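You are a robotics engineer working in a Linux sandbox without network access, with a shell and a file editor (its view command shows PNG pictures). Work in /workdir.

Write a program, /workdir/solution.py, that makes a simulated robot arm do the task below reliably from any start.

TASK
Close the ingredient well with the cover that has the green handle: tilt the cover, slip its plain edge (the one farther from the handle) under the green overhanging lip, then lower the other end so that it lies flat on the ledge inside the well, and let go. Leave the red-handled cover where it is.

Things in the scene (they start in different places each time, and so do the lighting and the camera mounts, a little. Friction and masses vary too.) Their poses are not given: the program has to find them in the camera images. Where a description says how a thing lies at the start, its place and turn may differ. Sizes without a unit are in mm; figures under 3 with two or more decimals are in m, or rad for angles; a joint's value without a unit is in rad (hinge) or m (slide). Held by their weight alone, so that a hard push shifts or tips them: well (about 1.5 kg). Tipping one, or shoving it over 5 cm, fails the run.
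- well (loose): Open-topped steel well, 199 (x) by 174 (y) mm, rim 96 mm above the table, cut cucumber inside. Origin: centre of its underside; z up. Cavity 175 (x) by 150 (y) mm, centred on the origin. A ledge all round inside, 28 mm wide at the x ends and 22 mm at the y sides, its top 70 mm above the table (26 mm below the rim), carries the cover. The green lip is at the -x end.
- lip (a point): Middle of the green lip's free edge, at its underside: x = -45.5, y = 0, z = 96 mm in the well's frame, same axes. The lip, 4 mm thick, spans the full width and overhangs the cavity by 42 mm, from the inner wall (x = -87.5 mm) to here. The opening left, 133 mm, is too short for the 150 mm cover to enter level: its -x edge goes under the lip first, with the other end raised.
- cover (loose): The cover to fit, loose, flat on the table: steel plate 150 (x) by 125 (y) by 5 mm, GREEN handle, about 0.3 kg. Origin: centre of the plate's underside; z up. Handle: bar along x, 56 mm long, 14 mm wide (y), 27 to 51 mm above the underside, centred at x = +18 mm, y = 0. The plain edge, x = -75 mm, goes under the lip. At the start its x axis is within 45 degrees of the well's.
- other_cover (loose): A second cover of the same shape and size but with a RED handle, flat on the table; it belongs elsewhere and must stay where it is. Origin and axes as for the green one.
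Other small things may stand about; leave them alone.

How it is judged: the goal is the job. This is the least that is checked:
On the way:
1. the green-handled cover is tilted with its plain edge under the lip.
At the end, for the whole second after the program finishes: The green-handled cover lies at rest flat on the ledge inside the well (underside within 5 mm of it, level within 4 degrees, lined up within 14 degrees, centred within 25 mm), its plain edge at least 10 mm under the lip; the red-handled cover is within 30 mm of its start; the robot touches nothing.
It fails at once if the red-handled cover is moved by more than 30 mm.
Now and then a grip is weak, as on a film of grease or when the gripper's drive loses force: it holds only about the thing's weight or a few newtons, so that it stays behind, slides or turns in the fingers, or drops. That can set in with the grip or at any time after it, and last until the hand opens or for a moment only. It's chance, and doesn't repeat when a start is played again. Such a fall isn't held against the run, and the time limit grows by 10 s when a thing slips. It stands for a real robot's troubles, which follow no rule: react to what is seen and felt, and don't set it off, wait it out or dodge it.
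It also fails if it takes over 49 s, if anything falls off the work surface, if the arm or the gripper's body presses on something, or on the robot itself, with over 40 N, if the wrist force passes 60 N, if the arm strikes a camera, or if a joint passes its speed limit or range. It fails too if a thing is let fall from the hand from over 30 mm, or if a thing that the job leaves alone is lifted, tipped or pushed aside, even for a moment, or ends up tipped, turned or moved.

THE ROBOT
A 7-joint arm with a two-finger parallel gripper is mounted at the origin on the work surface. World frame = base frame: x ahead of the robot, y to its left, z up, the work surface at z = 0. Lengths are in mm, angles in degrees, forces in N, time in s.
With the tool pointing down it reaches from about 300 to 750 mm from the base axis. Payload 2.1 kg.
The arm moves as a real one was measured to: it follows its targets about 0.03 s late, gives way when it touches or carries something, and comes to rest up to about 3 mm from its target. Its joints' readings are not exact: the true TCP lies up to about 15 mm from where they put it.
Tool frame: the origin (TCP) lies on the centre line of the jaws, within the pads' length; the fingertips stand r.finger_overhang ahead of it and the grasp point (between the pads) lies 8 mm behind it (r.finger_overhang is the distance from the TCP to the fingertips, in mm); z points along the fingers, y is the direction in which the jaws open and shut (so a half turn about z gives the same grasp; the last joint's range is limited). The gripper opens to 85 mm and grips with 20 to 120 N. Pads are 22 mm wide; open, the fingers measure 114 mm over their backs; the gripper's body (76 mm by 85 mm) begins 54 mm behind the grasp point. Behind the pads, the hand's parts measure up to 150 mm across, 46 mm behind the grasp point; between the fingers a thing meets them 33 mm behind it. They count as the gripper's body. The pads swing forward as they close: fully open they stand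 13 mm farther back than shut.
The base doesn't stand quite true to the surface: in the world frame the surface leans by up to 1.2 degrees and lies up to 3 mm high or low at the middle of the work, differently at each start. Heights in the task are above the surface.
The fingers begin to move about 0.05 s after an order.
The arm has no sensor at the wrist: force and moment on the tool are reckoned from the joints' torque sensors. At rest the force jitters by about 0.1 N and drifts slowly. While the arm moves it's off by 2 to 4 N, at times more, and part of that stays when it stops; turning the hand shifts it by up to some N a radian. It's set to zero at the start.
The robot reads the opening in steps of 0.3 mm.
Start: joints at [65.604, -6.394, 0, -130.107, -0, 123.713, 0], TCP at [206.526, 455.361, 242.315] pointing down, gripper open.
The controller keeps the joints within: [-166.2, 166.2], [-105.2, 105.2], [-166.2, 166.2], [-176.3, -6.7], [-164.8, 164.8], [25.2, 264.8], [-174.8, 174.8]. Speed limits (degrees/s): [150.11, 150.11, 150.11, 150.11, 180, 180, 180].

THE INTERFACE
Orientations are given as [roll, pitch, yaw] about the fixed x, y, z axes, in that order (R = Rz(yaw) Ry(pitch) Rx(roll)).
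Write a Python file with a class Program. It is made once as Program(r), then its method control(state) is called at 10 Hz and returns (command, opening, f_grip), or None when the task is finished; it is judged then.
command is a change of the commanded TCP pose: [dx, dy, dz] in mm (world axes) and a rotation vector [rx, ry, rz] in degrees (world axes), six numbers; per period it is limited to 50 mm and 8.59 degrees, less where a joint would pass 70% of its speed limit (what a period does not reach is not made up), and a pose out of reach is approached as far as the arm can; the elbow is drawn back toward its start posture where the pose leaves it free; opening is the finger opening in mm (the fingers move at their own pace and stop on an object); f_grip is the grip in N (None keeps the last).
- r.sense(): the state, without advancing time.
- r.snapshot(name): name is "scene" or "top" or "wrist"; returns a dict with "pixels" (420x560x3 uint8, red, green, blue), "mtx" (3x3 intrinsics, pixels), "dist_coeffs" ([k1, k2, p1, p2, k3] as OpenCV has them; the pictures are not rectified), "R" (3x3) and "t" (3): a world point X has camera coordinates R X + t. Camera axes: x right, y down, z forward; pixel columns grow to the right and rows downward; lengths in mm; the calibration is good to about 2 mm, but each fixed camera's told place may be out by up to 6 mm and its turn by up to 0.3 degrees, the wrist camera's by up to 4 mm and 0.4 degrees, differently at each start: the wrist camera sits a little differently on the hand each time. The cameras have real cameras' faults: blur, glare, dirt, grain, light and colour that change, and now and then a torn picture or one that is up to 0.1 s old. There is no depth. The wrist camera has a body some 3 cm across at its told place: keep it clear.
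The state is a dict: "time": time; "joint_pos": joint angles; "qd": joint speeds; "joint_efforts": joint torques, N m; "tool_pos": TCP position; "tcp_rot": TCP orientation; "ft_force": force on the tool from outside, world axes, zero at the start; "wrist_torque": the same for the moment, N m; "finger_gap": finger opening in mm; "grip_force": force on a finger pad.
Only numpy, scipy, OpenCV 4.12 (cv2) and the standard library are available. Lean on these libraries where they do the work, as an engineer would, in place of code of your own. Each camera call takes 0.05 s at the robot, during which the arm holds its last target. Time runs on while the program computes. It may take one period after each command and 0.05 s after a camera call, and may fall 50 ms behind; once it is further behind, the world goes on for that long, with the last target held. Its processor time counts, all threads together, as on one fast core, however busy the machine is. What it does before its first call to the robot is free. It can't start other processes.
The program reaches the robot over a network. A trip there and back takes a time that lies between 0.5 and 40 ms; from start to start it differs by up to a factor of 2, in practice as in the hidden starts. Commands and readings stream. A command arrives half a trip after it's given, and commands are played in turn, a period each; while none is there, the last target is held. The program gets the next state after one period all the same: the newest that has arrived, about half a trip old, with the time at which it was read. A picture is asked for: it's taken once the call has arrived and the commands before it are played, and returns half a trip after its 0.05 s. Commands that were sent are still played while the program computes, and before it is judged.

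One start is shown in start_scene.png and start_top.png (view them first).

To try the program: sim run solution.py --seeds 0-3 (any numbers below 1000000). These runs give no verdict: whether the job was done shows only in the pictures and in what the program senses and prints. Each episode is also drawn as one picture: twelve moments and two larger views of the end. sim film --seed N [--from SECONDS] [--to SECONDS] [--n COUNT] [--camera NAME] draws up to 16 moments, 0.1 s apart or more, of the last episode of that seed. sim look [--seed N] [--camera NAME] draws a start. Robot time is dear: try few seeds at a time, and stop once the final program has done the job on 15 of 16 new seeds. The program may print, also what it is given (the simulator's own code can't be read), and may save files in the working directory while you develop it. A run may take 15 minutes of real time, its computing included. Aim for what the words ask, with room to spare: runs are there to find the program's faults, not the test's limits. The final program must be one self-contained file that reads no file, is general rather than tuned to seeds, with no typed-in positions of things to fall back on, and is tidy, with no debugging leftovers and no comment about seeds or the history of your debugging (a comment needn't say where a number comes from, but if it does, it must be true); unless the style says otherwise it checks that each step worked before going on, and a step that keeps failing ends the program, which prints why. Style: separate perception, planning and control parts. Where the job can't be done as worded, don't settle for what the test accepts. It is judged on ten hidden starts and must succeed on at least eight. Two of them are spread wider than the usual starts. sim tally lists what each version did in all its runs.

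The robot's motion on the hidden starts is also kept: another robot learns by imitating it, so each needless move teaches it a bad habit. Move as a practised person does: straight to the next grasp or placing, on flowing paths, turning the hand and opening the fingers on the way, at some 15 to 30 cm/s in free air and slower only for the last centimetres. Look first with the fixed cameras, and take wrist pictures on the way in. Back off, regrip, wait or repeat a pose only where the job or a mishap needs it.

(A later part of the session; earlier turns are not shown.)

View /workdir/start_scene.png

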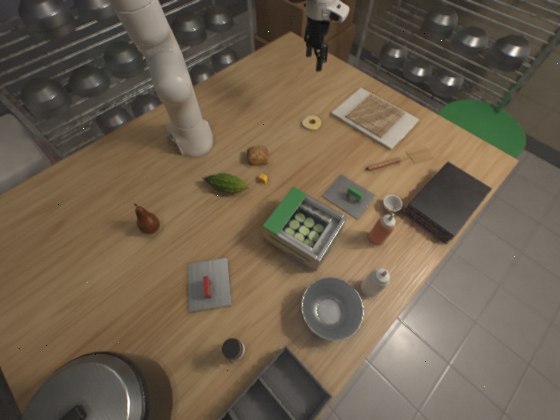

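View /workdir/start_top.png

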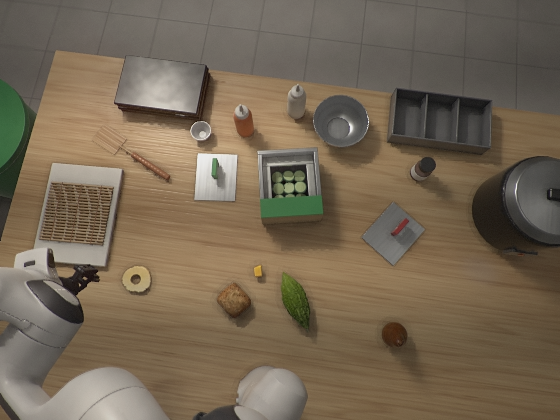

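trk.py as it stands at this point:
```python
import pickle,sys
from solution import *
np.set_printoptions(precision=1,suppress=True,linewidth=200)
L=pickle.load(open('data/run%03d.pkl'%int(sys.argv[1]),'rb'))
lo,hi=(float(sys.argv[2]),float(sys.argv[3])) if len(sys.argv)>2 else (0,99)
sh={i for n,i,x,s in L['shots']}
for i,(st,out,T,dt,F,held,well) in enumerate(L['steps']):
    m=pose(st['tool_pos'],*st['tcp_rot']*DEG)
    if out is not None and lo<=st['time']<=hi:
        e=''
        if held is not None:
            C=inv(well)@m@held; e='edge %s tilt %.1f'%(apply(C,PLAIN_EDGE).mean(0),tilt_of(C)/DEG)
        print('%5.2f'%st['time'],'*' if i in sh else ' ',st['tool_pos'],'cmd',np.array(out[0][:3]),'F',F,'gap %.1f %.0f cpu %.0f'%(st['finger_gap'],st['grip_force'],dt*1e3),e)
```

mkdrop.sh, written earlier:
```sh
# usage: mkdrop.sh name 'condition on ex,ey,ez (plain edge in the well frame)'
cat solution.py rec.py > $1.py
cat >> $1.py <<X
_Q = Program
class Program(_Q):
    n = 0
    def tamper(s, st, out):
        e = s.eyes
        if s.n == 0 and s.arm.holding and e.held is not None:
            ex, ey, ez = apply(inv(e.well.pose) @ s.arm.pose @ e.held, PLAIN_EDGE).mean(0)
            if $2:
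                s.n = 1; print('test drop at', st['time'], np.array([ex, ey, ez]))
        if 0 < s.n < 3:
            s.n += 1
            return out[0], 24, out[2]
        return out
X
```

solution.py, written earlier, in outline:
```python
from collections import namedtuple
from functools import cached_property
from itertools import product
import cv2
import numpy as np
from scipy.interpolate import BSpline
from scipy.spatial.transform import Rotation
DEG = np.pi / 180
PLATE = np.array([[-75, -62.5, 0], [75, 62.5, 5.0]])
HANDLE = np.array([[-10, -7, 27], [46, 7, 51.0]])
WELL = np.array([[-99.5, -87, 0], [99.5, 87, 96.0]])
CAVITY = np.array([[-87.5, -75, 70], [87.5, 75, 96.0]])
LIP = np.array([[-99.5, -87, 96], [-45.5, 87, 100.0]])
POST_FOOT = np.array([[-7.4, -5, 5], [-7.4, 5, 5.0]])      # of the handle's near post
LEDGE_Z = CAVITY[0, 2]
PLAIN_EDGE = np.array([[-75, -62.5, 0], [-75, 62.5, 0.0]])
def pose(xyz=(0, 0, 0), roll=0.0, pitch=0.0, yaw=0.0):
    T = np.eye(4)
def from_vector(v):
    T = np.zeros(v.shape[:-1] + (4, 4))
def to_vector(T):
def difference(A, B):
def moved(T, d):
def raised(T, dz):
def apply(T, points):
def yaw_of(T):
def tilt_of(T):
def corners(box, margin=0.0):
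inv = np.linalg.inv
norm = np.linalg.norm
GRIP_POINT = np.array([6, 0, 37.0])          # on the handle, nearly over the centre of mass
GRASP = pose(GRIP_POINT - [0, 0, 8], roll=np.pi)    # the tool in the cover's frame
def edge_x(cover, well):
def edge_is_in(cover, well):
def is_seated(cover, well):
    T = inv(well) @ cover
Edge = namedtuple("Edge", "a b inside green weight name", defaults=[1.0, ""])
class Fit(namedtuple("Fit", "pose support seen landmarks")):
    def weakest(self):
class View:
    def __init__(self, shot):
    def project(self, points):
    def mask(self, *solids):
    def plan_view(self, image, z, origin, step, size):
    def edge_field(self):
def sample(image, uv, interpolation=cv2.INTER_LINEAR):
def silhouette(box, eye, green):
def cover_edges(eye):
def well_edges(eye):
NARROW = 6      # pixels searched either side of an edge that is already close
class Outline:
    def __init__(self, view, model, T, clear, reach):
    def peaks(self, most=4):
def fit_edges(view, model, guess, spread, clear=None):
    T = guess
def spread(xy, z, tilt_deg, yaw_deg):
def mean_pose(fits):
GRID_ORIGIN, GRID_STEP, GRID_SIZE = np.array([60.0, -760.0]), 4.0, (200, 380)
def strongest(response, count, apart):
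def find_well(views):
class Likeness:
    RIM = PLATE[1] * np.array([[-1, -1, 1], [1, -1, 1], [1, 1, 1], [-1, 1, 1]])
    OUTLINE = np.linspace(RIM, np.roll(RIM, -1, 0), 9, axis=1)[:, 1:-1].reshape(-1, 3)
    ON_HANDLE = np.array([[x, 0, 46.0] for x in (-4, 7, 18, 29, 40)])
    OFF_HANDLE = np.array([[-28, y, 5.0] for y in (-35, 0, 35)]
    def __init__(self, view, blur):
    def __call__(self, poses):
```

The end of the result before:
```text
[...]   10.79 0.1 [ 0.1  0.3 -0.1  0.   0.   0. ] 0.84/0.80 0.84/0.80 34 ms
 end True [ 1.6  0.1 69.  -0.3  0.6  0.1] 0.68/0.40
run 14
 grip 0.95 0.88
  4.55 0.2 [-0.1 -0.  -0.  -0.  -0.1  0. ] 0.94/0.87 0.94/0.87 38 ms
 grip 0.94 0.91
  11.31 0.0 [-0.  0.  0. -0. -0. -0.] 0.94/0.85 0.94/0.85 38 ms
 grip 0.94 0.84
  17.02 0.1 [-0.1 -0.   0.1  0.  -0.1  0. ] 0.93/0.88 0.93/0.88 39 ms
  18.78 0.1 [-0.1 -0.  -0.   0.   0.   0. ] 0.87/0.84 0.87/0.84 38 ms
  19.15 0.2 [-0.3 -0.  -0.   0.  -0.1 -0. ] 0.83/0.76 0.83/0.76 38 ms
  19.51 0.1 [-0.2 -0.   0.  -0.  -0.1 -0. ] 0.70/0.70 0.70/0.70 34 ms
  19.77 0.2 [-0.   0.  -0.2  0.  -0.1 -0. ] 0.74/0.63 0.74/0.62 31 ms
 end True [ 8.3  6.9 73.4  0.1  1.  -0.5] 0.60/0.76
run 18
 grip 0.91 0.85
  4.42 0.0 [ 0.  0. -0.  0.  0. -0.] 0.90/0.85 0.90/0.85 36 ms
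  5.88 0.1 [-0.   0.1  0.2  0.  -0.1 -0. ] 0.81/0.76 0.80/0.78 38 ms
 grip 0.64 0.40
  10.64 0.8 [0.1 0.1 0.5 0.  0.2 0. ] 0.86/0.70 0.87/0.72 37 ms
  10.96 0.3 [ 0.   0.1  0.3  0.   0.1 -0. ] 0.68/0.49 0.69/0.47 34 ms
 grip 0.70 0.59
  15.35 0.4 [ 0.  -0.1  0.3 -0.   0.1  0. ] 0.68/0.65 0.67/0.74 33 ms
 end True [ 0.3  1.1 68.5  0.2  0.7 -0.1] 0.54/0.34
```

```bash
cd /workdir; cat > rw3.py <<'E'
import pickle,sys,time
from solution import *
np.set_printoptions(precision=1,suppress=True,linewidth=200)
P=pose(LIP[1]*[1,0,1])
for r in map(int,sys.argv[1:]):
    L=pickle.load(open('data/run%03d.pkl'%r,'rb'))
    W=[f for f in L['fits'] if f[1]=='well_edges' and L['shots'][f[0]][0]=='wrist']
    arm=Arm(); e=Eyes(None,arm); e.well=Track(W[0][2],10,LIP[1]*[1,0,1]); true=W[-1][3][0]
    d=lambda: to_vector(inv(true@P)@e.well.pose@P)[:3]
    out=[str(d())]
    for f in W[:-1]:
        n,i,x,st=L['shots'][f[0]]; v=View(x); v.clear=np.unpackbits(f[5]).reshape(420,560); arm.step=np.array(L['steps'][i-1][1][0]); k=e.well.sightings
        e.see_well(v,e.well.pose@pose((0,0,70))); out.append(str(d())+('C' if e.well.confirmed else '') if e.well.sightings>k else 'x')
    print(r,' '.join(out))
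E
python3 rw3.py 2 3 4 5 6 7 8 9 10 11 12 13 14 15 16 17 18 19 | cut -c1-220
```

```text
2 [0.6 4.9 3. ] [ 1.2  3.  -5. ] [ 2.9 -0.2 -4.1]C [ 0.8  1.6 -3. ]C [ 0.2  1.9 -1.4]C
3 [ 0.7 -2.2  1. ] [-1.1 -0.8 -1.9] x [-0.7 -0.  -1.7]C [-1.2  0.4 -0.5]C
4 [ 3.2 -3.   3.4] x [ 0.8 -0.6  0.9] [ 0.7  1.2 -0.2]C [0.3 1.4 0.5]C
5 [ 0.2 -0.6  5.9] [ 1.1 -0.9 -0.2] [ 1.1 -0.3 -0.2]C [ 0.6  0.3 -0.3]C [0.2 0.8 0.1]C [0.3 0.7 1.5]C [-0.1  0.6  1.3]C
6 [0.8 2.  1.7] [-1.7  0.8  4.8] [-1.8  6.6  2.9] [-1.5  1.9  1.2] [-1.5  1.8  0.8]C
7 [ 1.9 -3.1 -7.1] [ 0.  -1.6  3.2] [-1.5 -2.9  2.3]C [-0.3  0.5  1. ]C [-0.1  1.   0.7]C
8 [-0.4  7.6  0.7] [-0.2  6.   2.4] [-0.4  2.9  2.2]C [-0.1  0.7  1.3]C [0.  0.5 1. ]C
9 [-2.3  7.  -6.3] x [-0.8  2.   0.1] [-1.   2.3  0.3]C [-1.   2.1  0. ]C [-0.8  2.2 -0. ]C
10 [-1.6  8.8 -2.5] [-1.6  6.4  4.9] [-1.6  5.8  4.1]C x [0.4 1.8 2.1]
11 [-0.8  6.2 -1.9] x [-1.   3.3  4.6] [-0.9  4.9  3.6]C [-0.4  0.7  1.8]C [-0.2  0.2  1.2]C
12 [ 2.5 -2.5 -0.6] [ 0.2 -1.2  1.2] [ 0.4 -1.   1.2]C [-0.4 -1.1 -0.4]C [-0.1 -0.7 -0.7]C [ 0.8 -1.   0. ]C [-0.2 -0.   4.7] [0.7 1.3 1.8]C [0.3 0.  0.7]C [0.3 0.3 0.7]C [0.2 0.8 0.8]C [0.1 1.1 0.8]C [0.  1.3 0.8]C [-0.
13 [ 2.9 -3.1 -1.3] [-1.6 -2.4  2.1] [-1.4 -1.3  1.9]C [-1.4  0.4  1.2]C [-1.2  0.5  0.8]C
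14 [15.4  5.6 -2.4] [13.8  3.2  2.3] [13.9  3.6  3. ]C x [12.1  2.7  7.5] [11.6  3.8  5.4]C [13.   1.4  4.2]C [13.6  1.2  3.1]C
15 [-0.1  3.3  5.2] x x [-0.2  1.7 -2.3] [-1.   1.5 -2.3]C x [-1.2  2.1 -0.9]C [-1.3  2.3 -0.9]C
16 [ 1.2 -2.   2. ] [-0.2  0.1 -2.5] [-1.  -0.2 -0.2]C [-1.2 -0.2  0.5]C [-0.7 -0.3  0.4]C [-0.6 -0.3 -0.3]C [-0.6  0.1  0.2]C [-1.1  0.8  0.3]C [-1.   1.1  0.3]C
17 [-0.2  2.4  1.9] [ 1.   2.1 -5.8] [-0.4  2.5 -2.5]C [-0.6  2.3 -1.5]C [ 0.2  1.3 -1.7]C [ 0.1  1.2 -1.4]C [-0.4  1.1 -1.4]C [-0.7  1.4 -1.3]C [-1.   1.6 -1.1]C
18 [-2.1  2.4  2. ] [-2.3  1.4 -1.2] [-2.   1.3 -1.1]C [-2.6  2.   0.3]C [-2.6  1.7  0.4]C [-1.5  0.1  0.3]C [-1.   0.7  0.6]C [-1.9  1.3  0.5]C
19 [1.8 3.4 1.7] [-0.5  1.3 -1.7] [ 0.6  1.5 -1.3]C [-1.   3.1 -0.2]C [-1.2  2.9  0. ]C [-1.3  2.7  0.3]C [-1.2  2.7  0.5]C [-1.2  2.5  0.5]C
```

```bash
cd /workdir; i=20; for c in 'ez>120 and abs(ey)<185' 'ez>120 and abs(ey)<135' 'ez>120 and abs(ey)<160' 'ez<90 and abs(ey)<20 and ex<-46' 'ez>120 and abs(ey)<60'; do sh mkdrop.sh drop$i "$c"; sim run drop$i.py --seeds $i-$i > out.txt; grep -v -e printed -e '^1 run' out.txt; grep -q Traceback out.txt && break; i=$((i+1)); done
```

```text
seed 20: ran (17.85 s, 1.41 s of it while the program computed)
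  peaks (forces smoothed over 0.04 s; joint_speed as a share of its limit): {'wrist_N': 6.4, 'joint_speed': 0.55}
    test drop at 6.4167 [-78.5 171.4 145. ]
    Mishap: the cover slid 4 mm and turned 2 degrees in the fingers.
    Done: the cover lies on the ledge, under the lip.
    run020.pkl final [ 2.7  0.1 67.8] tilt 0.9 yaw -0.2 sup 0.79 shots 24 force margin 0.3
seed 20 drawn, picture: /workdir/pics/film_51_20.png
seed 21: ran (17.82 s, 1.06 s of it while the program computed)
  peaks (forces smoothed over 0.04 s; joint_speed as a share of its limit): {'wrist_N': 6.18, 'joint_speed': 0.45}
    test drop at 6.15 [-143.2  123.1  146.7]
    Mishap: the cover slipped out of the fingers.
    Done: the cover lies on the ledge, under the lip.
    run021.pkl final [ 2.1  0.9 67.3] tilt 1.0 yaw 0.3 sup 0.83 shots 24 force margin 7.5
seed 21 drawn, picture: /workdir/pics/film_52_21.png
seed 22: ran (16.87 s, 1.08 s of it while the program computed)
  peaks (forces smoothed over 0.04 s; joint_speed as a share of its limit): {'wrist_N': 6.31, 'joint_speed': 0.51}
    test drop at 5.4833 [-108.   147.9  144.4]
    Mishap: the cover slid 5 mm and turned 1 degrees in the fingers.
    Done: the cover lies on the ledge, under the lip.
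    run022.pkl final [ 1.   0.3 67.8] tilt 0.4 yaw 0.2 sup 0.78 shots 24 force margin 5.0
seed 22 drawn, picture: /workdir/pics/film_53_22.png
seed 23: ran (17.77 s, 1.88 s of it while the program computed)
  peaks (forces smoothed over 0.04 s; joint_speed as a share of its limit): {'wrist_N': 12.09, 'joint_speed': 0.52}
    test drop at 10.5583 [-53.8   0.6  75.5]
    Mishap: the cover slipped out of the fingers.
    Mishap: the hand touched something on the way to the handle.
    Done: the cover lies on the ledge, under the lip.
    run023.pkl final [ 7.2 -1.2 69.7] tilt 5.0 yaw -0.1 sup 0.40 shots 26 force margin -21.2
seed 23 drawn, picture: /workdir/pics/film_54_23.png
seed 24: ran (18.47 s, 0.99 s of it while the program computed)
  peaks (forces smoothed over 0.04 s; joint_speed as a share of its limit): {'wrist_N': 5.69, 'joint_speed': 0.52}
    test drop at 7.9667 [-22.1 -51.3 141.3]
    Mishap: the cover slid 7 mm and turned 3 degrees in the fingers.
    Done: the cover lies on the ledge, under the lip.
    run024.pkl final [ 1.7  0.2 69.2] tilt 0.8 yaw -0.4 sup 0.74 shots 25 force margin 6.4
seed 24 drawn, picture: /workdir/pics/film_55_24.png
```

```bash
cd /workdir; python3 show.py 23 10 25; cp pics/s.png pics/s1.png; python3 trk.py 23 10 17 | cut -c1-110; python3 show.py 22 6 12 >/dev/null; cp pics/s.png pics/s2.png;  python3 show.py 21 6.5 12 >/dev/null; python3 -c "
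import cv2,numpy as np
cv2.imwrite('pics/s2.png',np.vstack([cv2.imread('pics/s2.png')[:840],cv2.imread('pics/s.png')[:840]]))"
```

View /workdir/pics/s1.png

View /workdir/pics/s2.png

```text
10.26 wrist cover 2 [ 0.4  0.1 -0.8  0.   0.5 -0. ] 0.75 30
10.26 wrist well_ 1 [ 2.   0.   0.3 -0.3 -1.3 -0.1] 0.83 61
10.82 wrist cover 1 [ 0.  0.  0. -0.  0.  0.] 0.00 0
10.82 wrist well_ 1 [-2.6  0.1 -0.2 -0.  -0.2 -0.1] 0.84 66
10.88 wrist cover 1 [ 0.  0.  0. -0.  0.  0.] 0.00 0
10.88 wrist well_ 1 [ 1.   1.  -0.3  0.6 -0.4  0.4] 0.84 66
12.14 wrist cover 5 [ 8.  -6.3  9.9 -3.8 -2.2 -1.2] 0.55 37
12.20 top cover 5 [ 0.7  1.2 -3.4  1.2 -0.2  0.5] 0.36 14
12.26 scene cover 5 [ 7.5  2.4 -1.7  4.1  2.1 -0.5] 0.40 16
12.92 wrist cover 1 [ 26.9 -21.5   1.5   0.    1.9   0.5] 0.51 52
13.07 wrist cover 1 [ 0.3 -0.6  4.9  1.  -0.6  0.3] 0.52 47
13.33 wrist cover 1 [-1.4 -0.9  1.4  0.8  0.5  0.3] 0.51 46
14.99 wrist cover 1 [ 1.7 -0.4 -1.4  0.3  2.5 -0.5] 0.39 45
14.99 wrist well_ 1 [ 3.  -1.7 -1.6 -0.1 -0.  -0.2] 0.90 41
15.06 wrist cover 1 [ 1.8 -0.4 -1.5  0.3  2.5 -0.6] 0.38 45
15.06 wrist well_ 1 [ 0.8 -0.4 -0.5 -0.1 -0.1  0. ] 0.93 41
15.93 wrist cover 5 [ 7.2 -1.2 -0.3  0.1  4.9 -0.1] 0.47 44
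15.98 top cover 5 [ 8.1 -1.5  4.6  1.3  1.1 -0.1] 0.45 16
16.04 scene cover 5 [-0.  -6.5 -7.8 -1.5 -0.6  0.4] 0.54 19
10.09   [648.4  -2.2 169.1] cmd [-2.8  1.1 -6.9] F [2.2 0.5 1.8] gap 12.9 71 cpu 0 edge [-34.   -0.5  96.4] ti
10.19 * [646.2  -1.8 157.3] cmd [-5.2  1.7 -4.5] F [0.9 2.3 0.9] gap 12.9 71 cpu 63 edge [-36.1  -0.9  84.3] t
10.36   [644.2  -0.5 154.4] cmd [-6.3  1.7 -2.3] F [ 2.1 -0.1  1.5] gap 12.9 71 cpu 0 edge [-38.2  -0.1  81.2]
10.46   [638.3   1.3 151.8] cmd [-6.2  1.5 -1.5] F [3.5 0.9 0.3] gap 12.9 71 cpu 0 edge [-44.5   0.2  78.9] ti
10.56   [630.    3.7 147.4] cmd [-5.5  1.3 -1.9] F [-0.9 -0.4 -1.8] gap 12.9 71 cpu 0 edge [-53.8   0.6  75.5]
10.66   [625.    4.2 146.9] cmd [-4.1  0.9 -2.2] F [0.2 2.4 2.5] gap 17.6 0 cpu 0 edge [-59.3   0.2  75.7] til
10.76 * [620.9   4.2 147.7] cmd [0.  0.  6.2] F [ 0.6 -0.1  3.1] gap 24.1 0 cpu 68 edge [-63.4  -0.7  77.8] ti
10.98   [619.1   5.7 148.4] cmd [ 0.   0.  12.3] F [ 1.7 -0.5  0.1] gap 28.8 0 cpu 0 edge [-66.5   0.4  79.9] 
11.08   [619.    4.8 155.7] cmd [ 0.   0.  18.5] F [-0.7 -0.1 -0.9] gap 43.4 0 cpu 1 edge [-67.4  -0.4  88.8] 
11.18   [619.3   4.6 173.9] cmd [ 0.   0.  24.7] F [-0.8  1.3  0.1] gap 50.1 0 cpu 0 edge [-68.8  -0.3 109.9] 
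11.28   [618.4   4.9 198.2] cmd [ 0.   0.  21.6] F [-1.7 -1.3  0.5] gap 50.1 0 cpu 0 edge [-71.9   0.1 138.6] 
11.38   [618.2   5.1 224.3] cmd [ 0.   0.  17.1] F [ 0.2 -0.6  1.2] gap 50.1 0 cpu 0 edge [-74.3   0.4 169.6] 
11.48   [617.9   4.9 245.2] cmd [ 0.   0.  12.7] F [ 0.4 -1.6  3. ] gap 50.1 0 cpu 0 edge [-76.    0.3 194.6] 
11.58   [617.9   5.2 257.7] cmd [0.  0.  8.3] F [1.2 0.4 0.3] gap 50.1 0 cpu 1 edge [-77.1   0.7 210.2] tilt 1
11.68   [618.8   5.7 265.8] cmd [0.  0.  3.9] F [ 0.5  0.5 -1.1] gap 50.1 0 cpu 0 edge [-77.1   1.4 220.5] til
11.78   [619.3   5.7 271.9] cmd [0.  0.  1.3] F [0.4 0.3 1.2] gap 50.1 0 cpu 0 edge [-76.9   1.6 227.8] tilt 1
11.88   [619.1   5.5 274.3] cmd [0.  0.  0.4] F [0.3 1.  0.7] gap 50.1 0 cpu 0 edge [-77.1   1.3 230.8] tilt 1
11.98   [618.9   5.4 274. ] cmd [0. 0. 0.] F [0.4 0.3 0.5] gap 50.1 0 cpu 0 edge [-77.4   1.2 230.6] tilt 1.8
12.08 * [618.9   5.3 273.6] cmd [ 0.9  0.4 -6.1] F [0.7 0.7 0.9] gap 50.1 0 cpu 831 edge [-77.3   1.2 230.3] t
12.66   [619.3   5.7 272.7] cmd [  1.6   0.5 -12.6] F [-0.2 -0.1  1.5] gap 50.1 0 cpu 0 edge [-77.    1.6 229.
12.76   [621.    5.6 264.3] cmd [  1.9   0.1 -18. ] F [-0.7 -0.9  3.1] gap 50.1 0 cpu 0 edge [-75.1   1.9 219.
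12.86 * [622.3   7.6 246.2] cmd [ 14.6 -15.7 -14.8] F [-0.3  0.1  2.7] gap 50.1 0 cpu 34 edge [-74.    3.7 199
13.02 * [627.5   3.5 225.8] cmd [  6.1  -7.2 -14.5] F [-2.2  4.6  1.3] gap 50.1 0 cpu 26 edge [-68.2   0.5 178
13.18   [642.7 -18.7 214.7] cmd [  2.8  -3.7 -13.3] F [-0.2 -0.6  3.8] gap 50.1 0 cpu 0 edge [-49.1 -18.1 167.
13.28 * [644.8 -19.4 199.8] cmd [  1.1  -2.9 -11.5] F [ 0.5 -0.3  0.2] gap 50.1 0 cpu 41 edge [-47.5 -18.7 152
13.43   [647.9 -21.1 186. ] cmd [  0.7  -1.7 -10.9] F [-1.5 -0.2  0.2] gap 50.1 0 cpu 0 edge [-44.5 -19.8 139.
13.53   [647.5 -24.1 179.6] cmd [ 0.4 -1.1 -9.8] F [0.7 1.2 1.8] gap 50.1 0 cpu 1 edge [-44.6 -22.8 133. ] til
13.63   [648.1 -26.2 166.8] cmd [ 0.3 -0.8 -8.9] F [-0.8 -1.2  0.9] gap 50.1 0 cpu 0 edge [-43.9 -24.9 120.3] 
13.73   [649.1 -26.3 154.8] cmd [ 0.2 -0.6 -8.3] F [ 0.3 -0.4 -1.4] gap 50.1 0 cpu 0 edge [-43.3 -24.9 108.4] 
13.83   [649.4 -26.6 147.7] cmd [ 0.2 -0.5 -7.3] F [-0.4  1.   0.3] gap 50.1 0 cpu 0 edge [-43.1 -25.1 101.3] 
13.93   [649.4 -27.4 141.9] cmd [-0.4  0.3  2.1] F [-10.9   1.6  34.4] gap 50.1 21 cpu 0 edge [-43.1 -25.9  95
14.03   [650.4 -27.3 142.3] cmd [0.5 0.2 1.1] F [-0.8 -1.8  2.5] gap 50.1 2 cpu 1 edge [-42.  -25.5  95.5] til
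14.13   [650.4 -27.2 142.4] cmd [-0.2  0.4  7. ] F [ 0.2 -1.1  0.8] gap 50.1 2 cpu 0 edge [-42.1 -25.6  95.6] 
14.23   [650.7 -27.1 143.6] cmd [-0.3  0.8 14. ] F [-0.4 -0.2 -5.5] gap 50.1 0 cpu 0 edge [-41.7 -25.4  96.7] 
14.33   [651.2 -26.6 152.4] cmd [-0.4  1.1 20. ] F [ 0.5 -0.1 -6.4] gap 50.1 0 cpu 0 edge [-41.  -24.7 105.2] 
14.43   [651.1 -25.6 172.6] cmd [-0.3  0.8 14.1] F [ 1.  -0.8 -4.2] gap 50.1 0 cpu 1 edge [-40.7 -23.5 125.3] 
14.53   [649.8 -24.2 195.4] cmd [-0.2  0.5  9.4] F [ 0.9 -0.5 -2. ] gap 50.1 0 cpu 1 edge [-41.8 -22.4 148.2] 
14.63   [648.5 -23.4 207. ] cmd [-0.1  0.2  4.3] F [ 0.5  1.2 -1. ] gap 50.1 0 cpu 0 edge [-43.  -21.7 160. ] 
14.73   [648.6 -23.3 209.3] cmd [-0.   0.1  1.5] F [ 0.2 -0.6 -4.8] gap 50.1 0 cpu 1 edge [-42.8 -21.6 162.4] 
14.83   [649.  -23.4 210.2] cmd [-0.   0.   0.5] F [ 1.7  0.3 -3.2] gap 50.1 0 cpu 1 edge [-42.4 -21.6 163.3] 
14.93 * [649.2 -23.3 211.3] cmd [0.  0.  6.9] F [ 2.4 -0.1 -2.9] gap 50.1 0 cpu 108 edge [-45.4 -20.4 165.8] t
15.16   [649.2 -23.  213.3] cmd [ 0.   0.  13.7] F [ 2.   0.8 -2.9] gap 50.1 0 cpu 0 edge [-45.6 -20.  168. ] 
15.26   [649.6 -22.6 223.4] cmd [ 0.   0.  17.9] F [ 0.1  0.9 -3.2] gap 50.1 0 cpu 0 edge [-45.2 -19.2 178.4] 
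15.36   [649.5 -22.9 242.5] cmd [ 0.   0.  11.2] F [ 0.9 -0.9 -2.7] gap 50.1 0 cpu 0 edge [-45.2 -19.  198.2] 
15.46   [648.7 -23.9 261.6] cmd [0. 0. 7.] F [0.3 1.6 0.9] gap 50.1 0 cpu 0 edge [-45.7 -19.7 218. ] tilt 1.0
15.56   [648.2 -24.1 269.6] cmd [0.  0.  1.5] F [-0.5  0.3 -1.7] gap 50.1 0 cpu 1 edge [-46.2 -19.8 226.6] til
15.66   [648.1 -23.4 270.6] cmd [0.  0.  1.9] F [-1.2  0.2 -1.8] gap 50.1 0 cpu 0 edge [-46.5 -19.1 227.8] til
15.76   [648.3 -23.2 270.6] cmd [0. 0. 0.] F [-1.3 -0.5 -2.6] gap 50.1 0 cpu 0 edge [-46.4 -18.9 227.9] tilt 1
```

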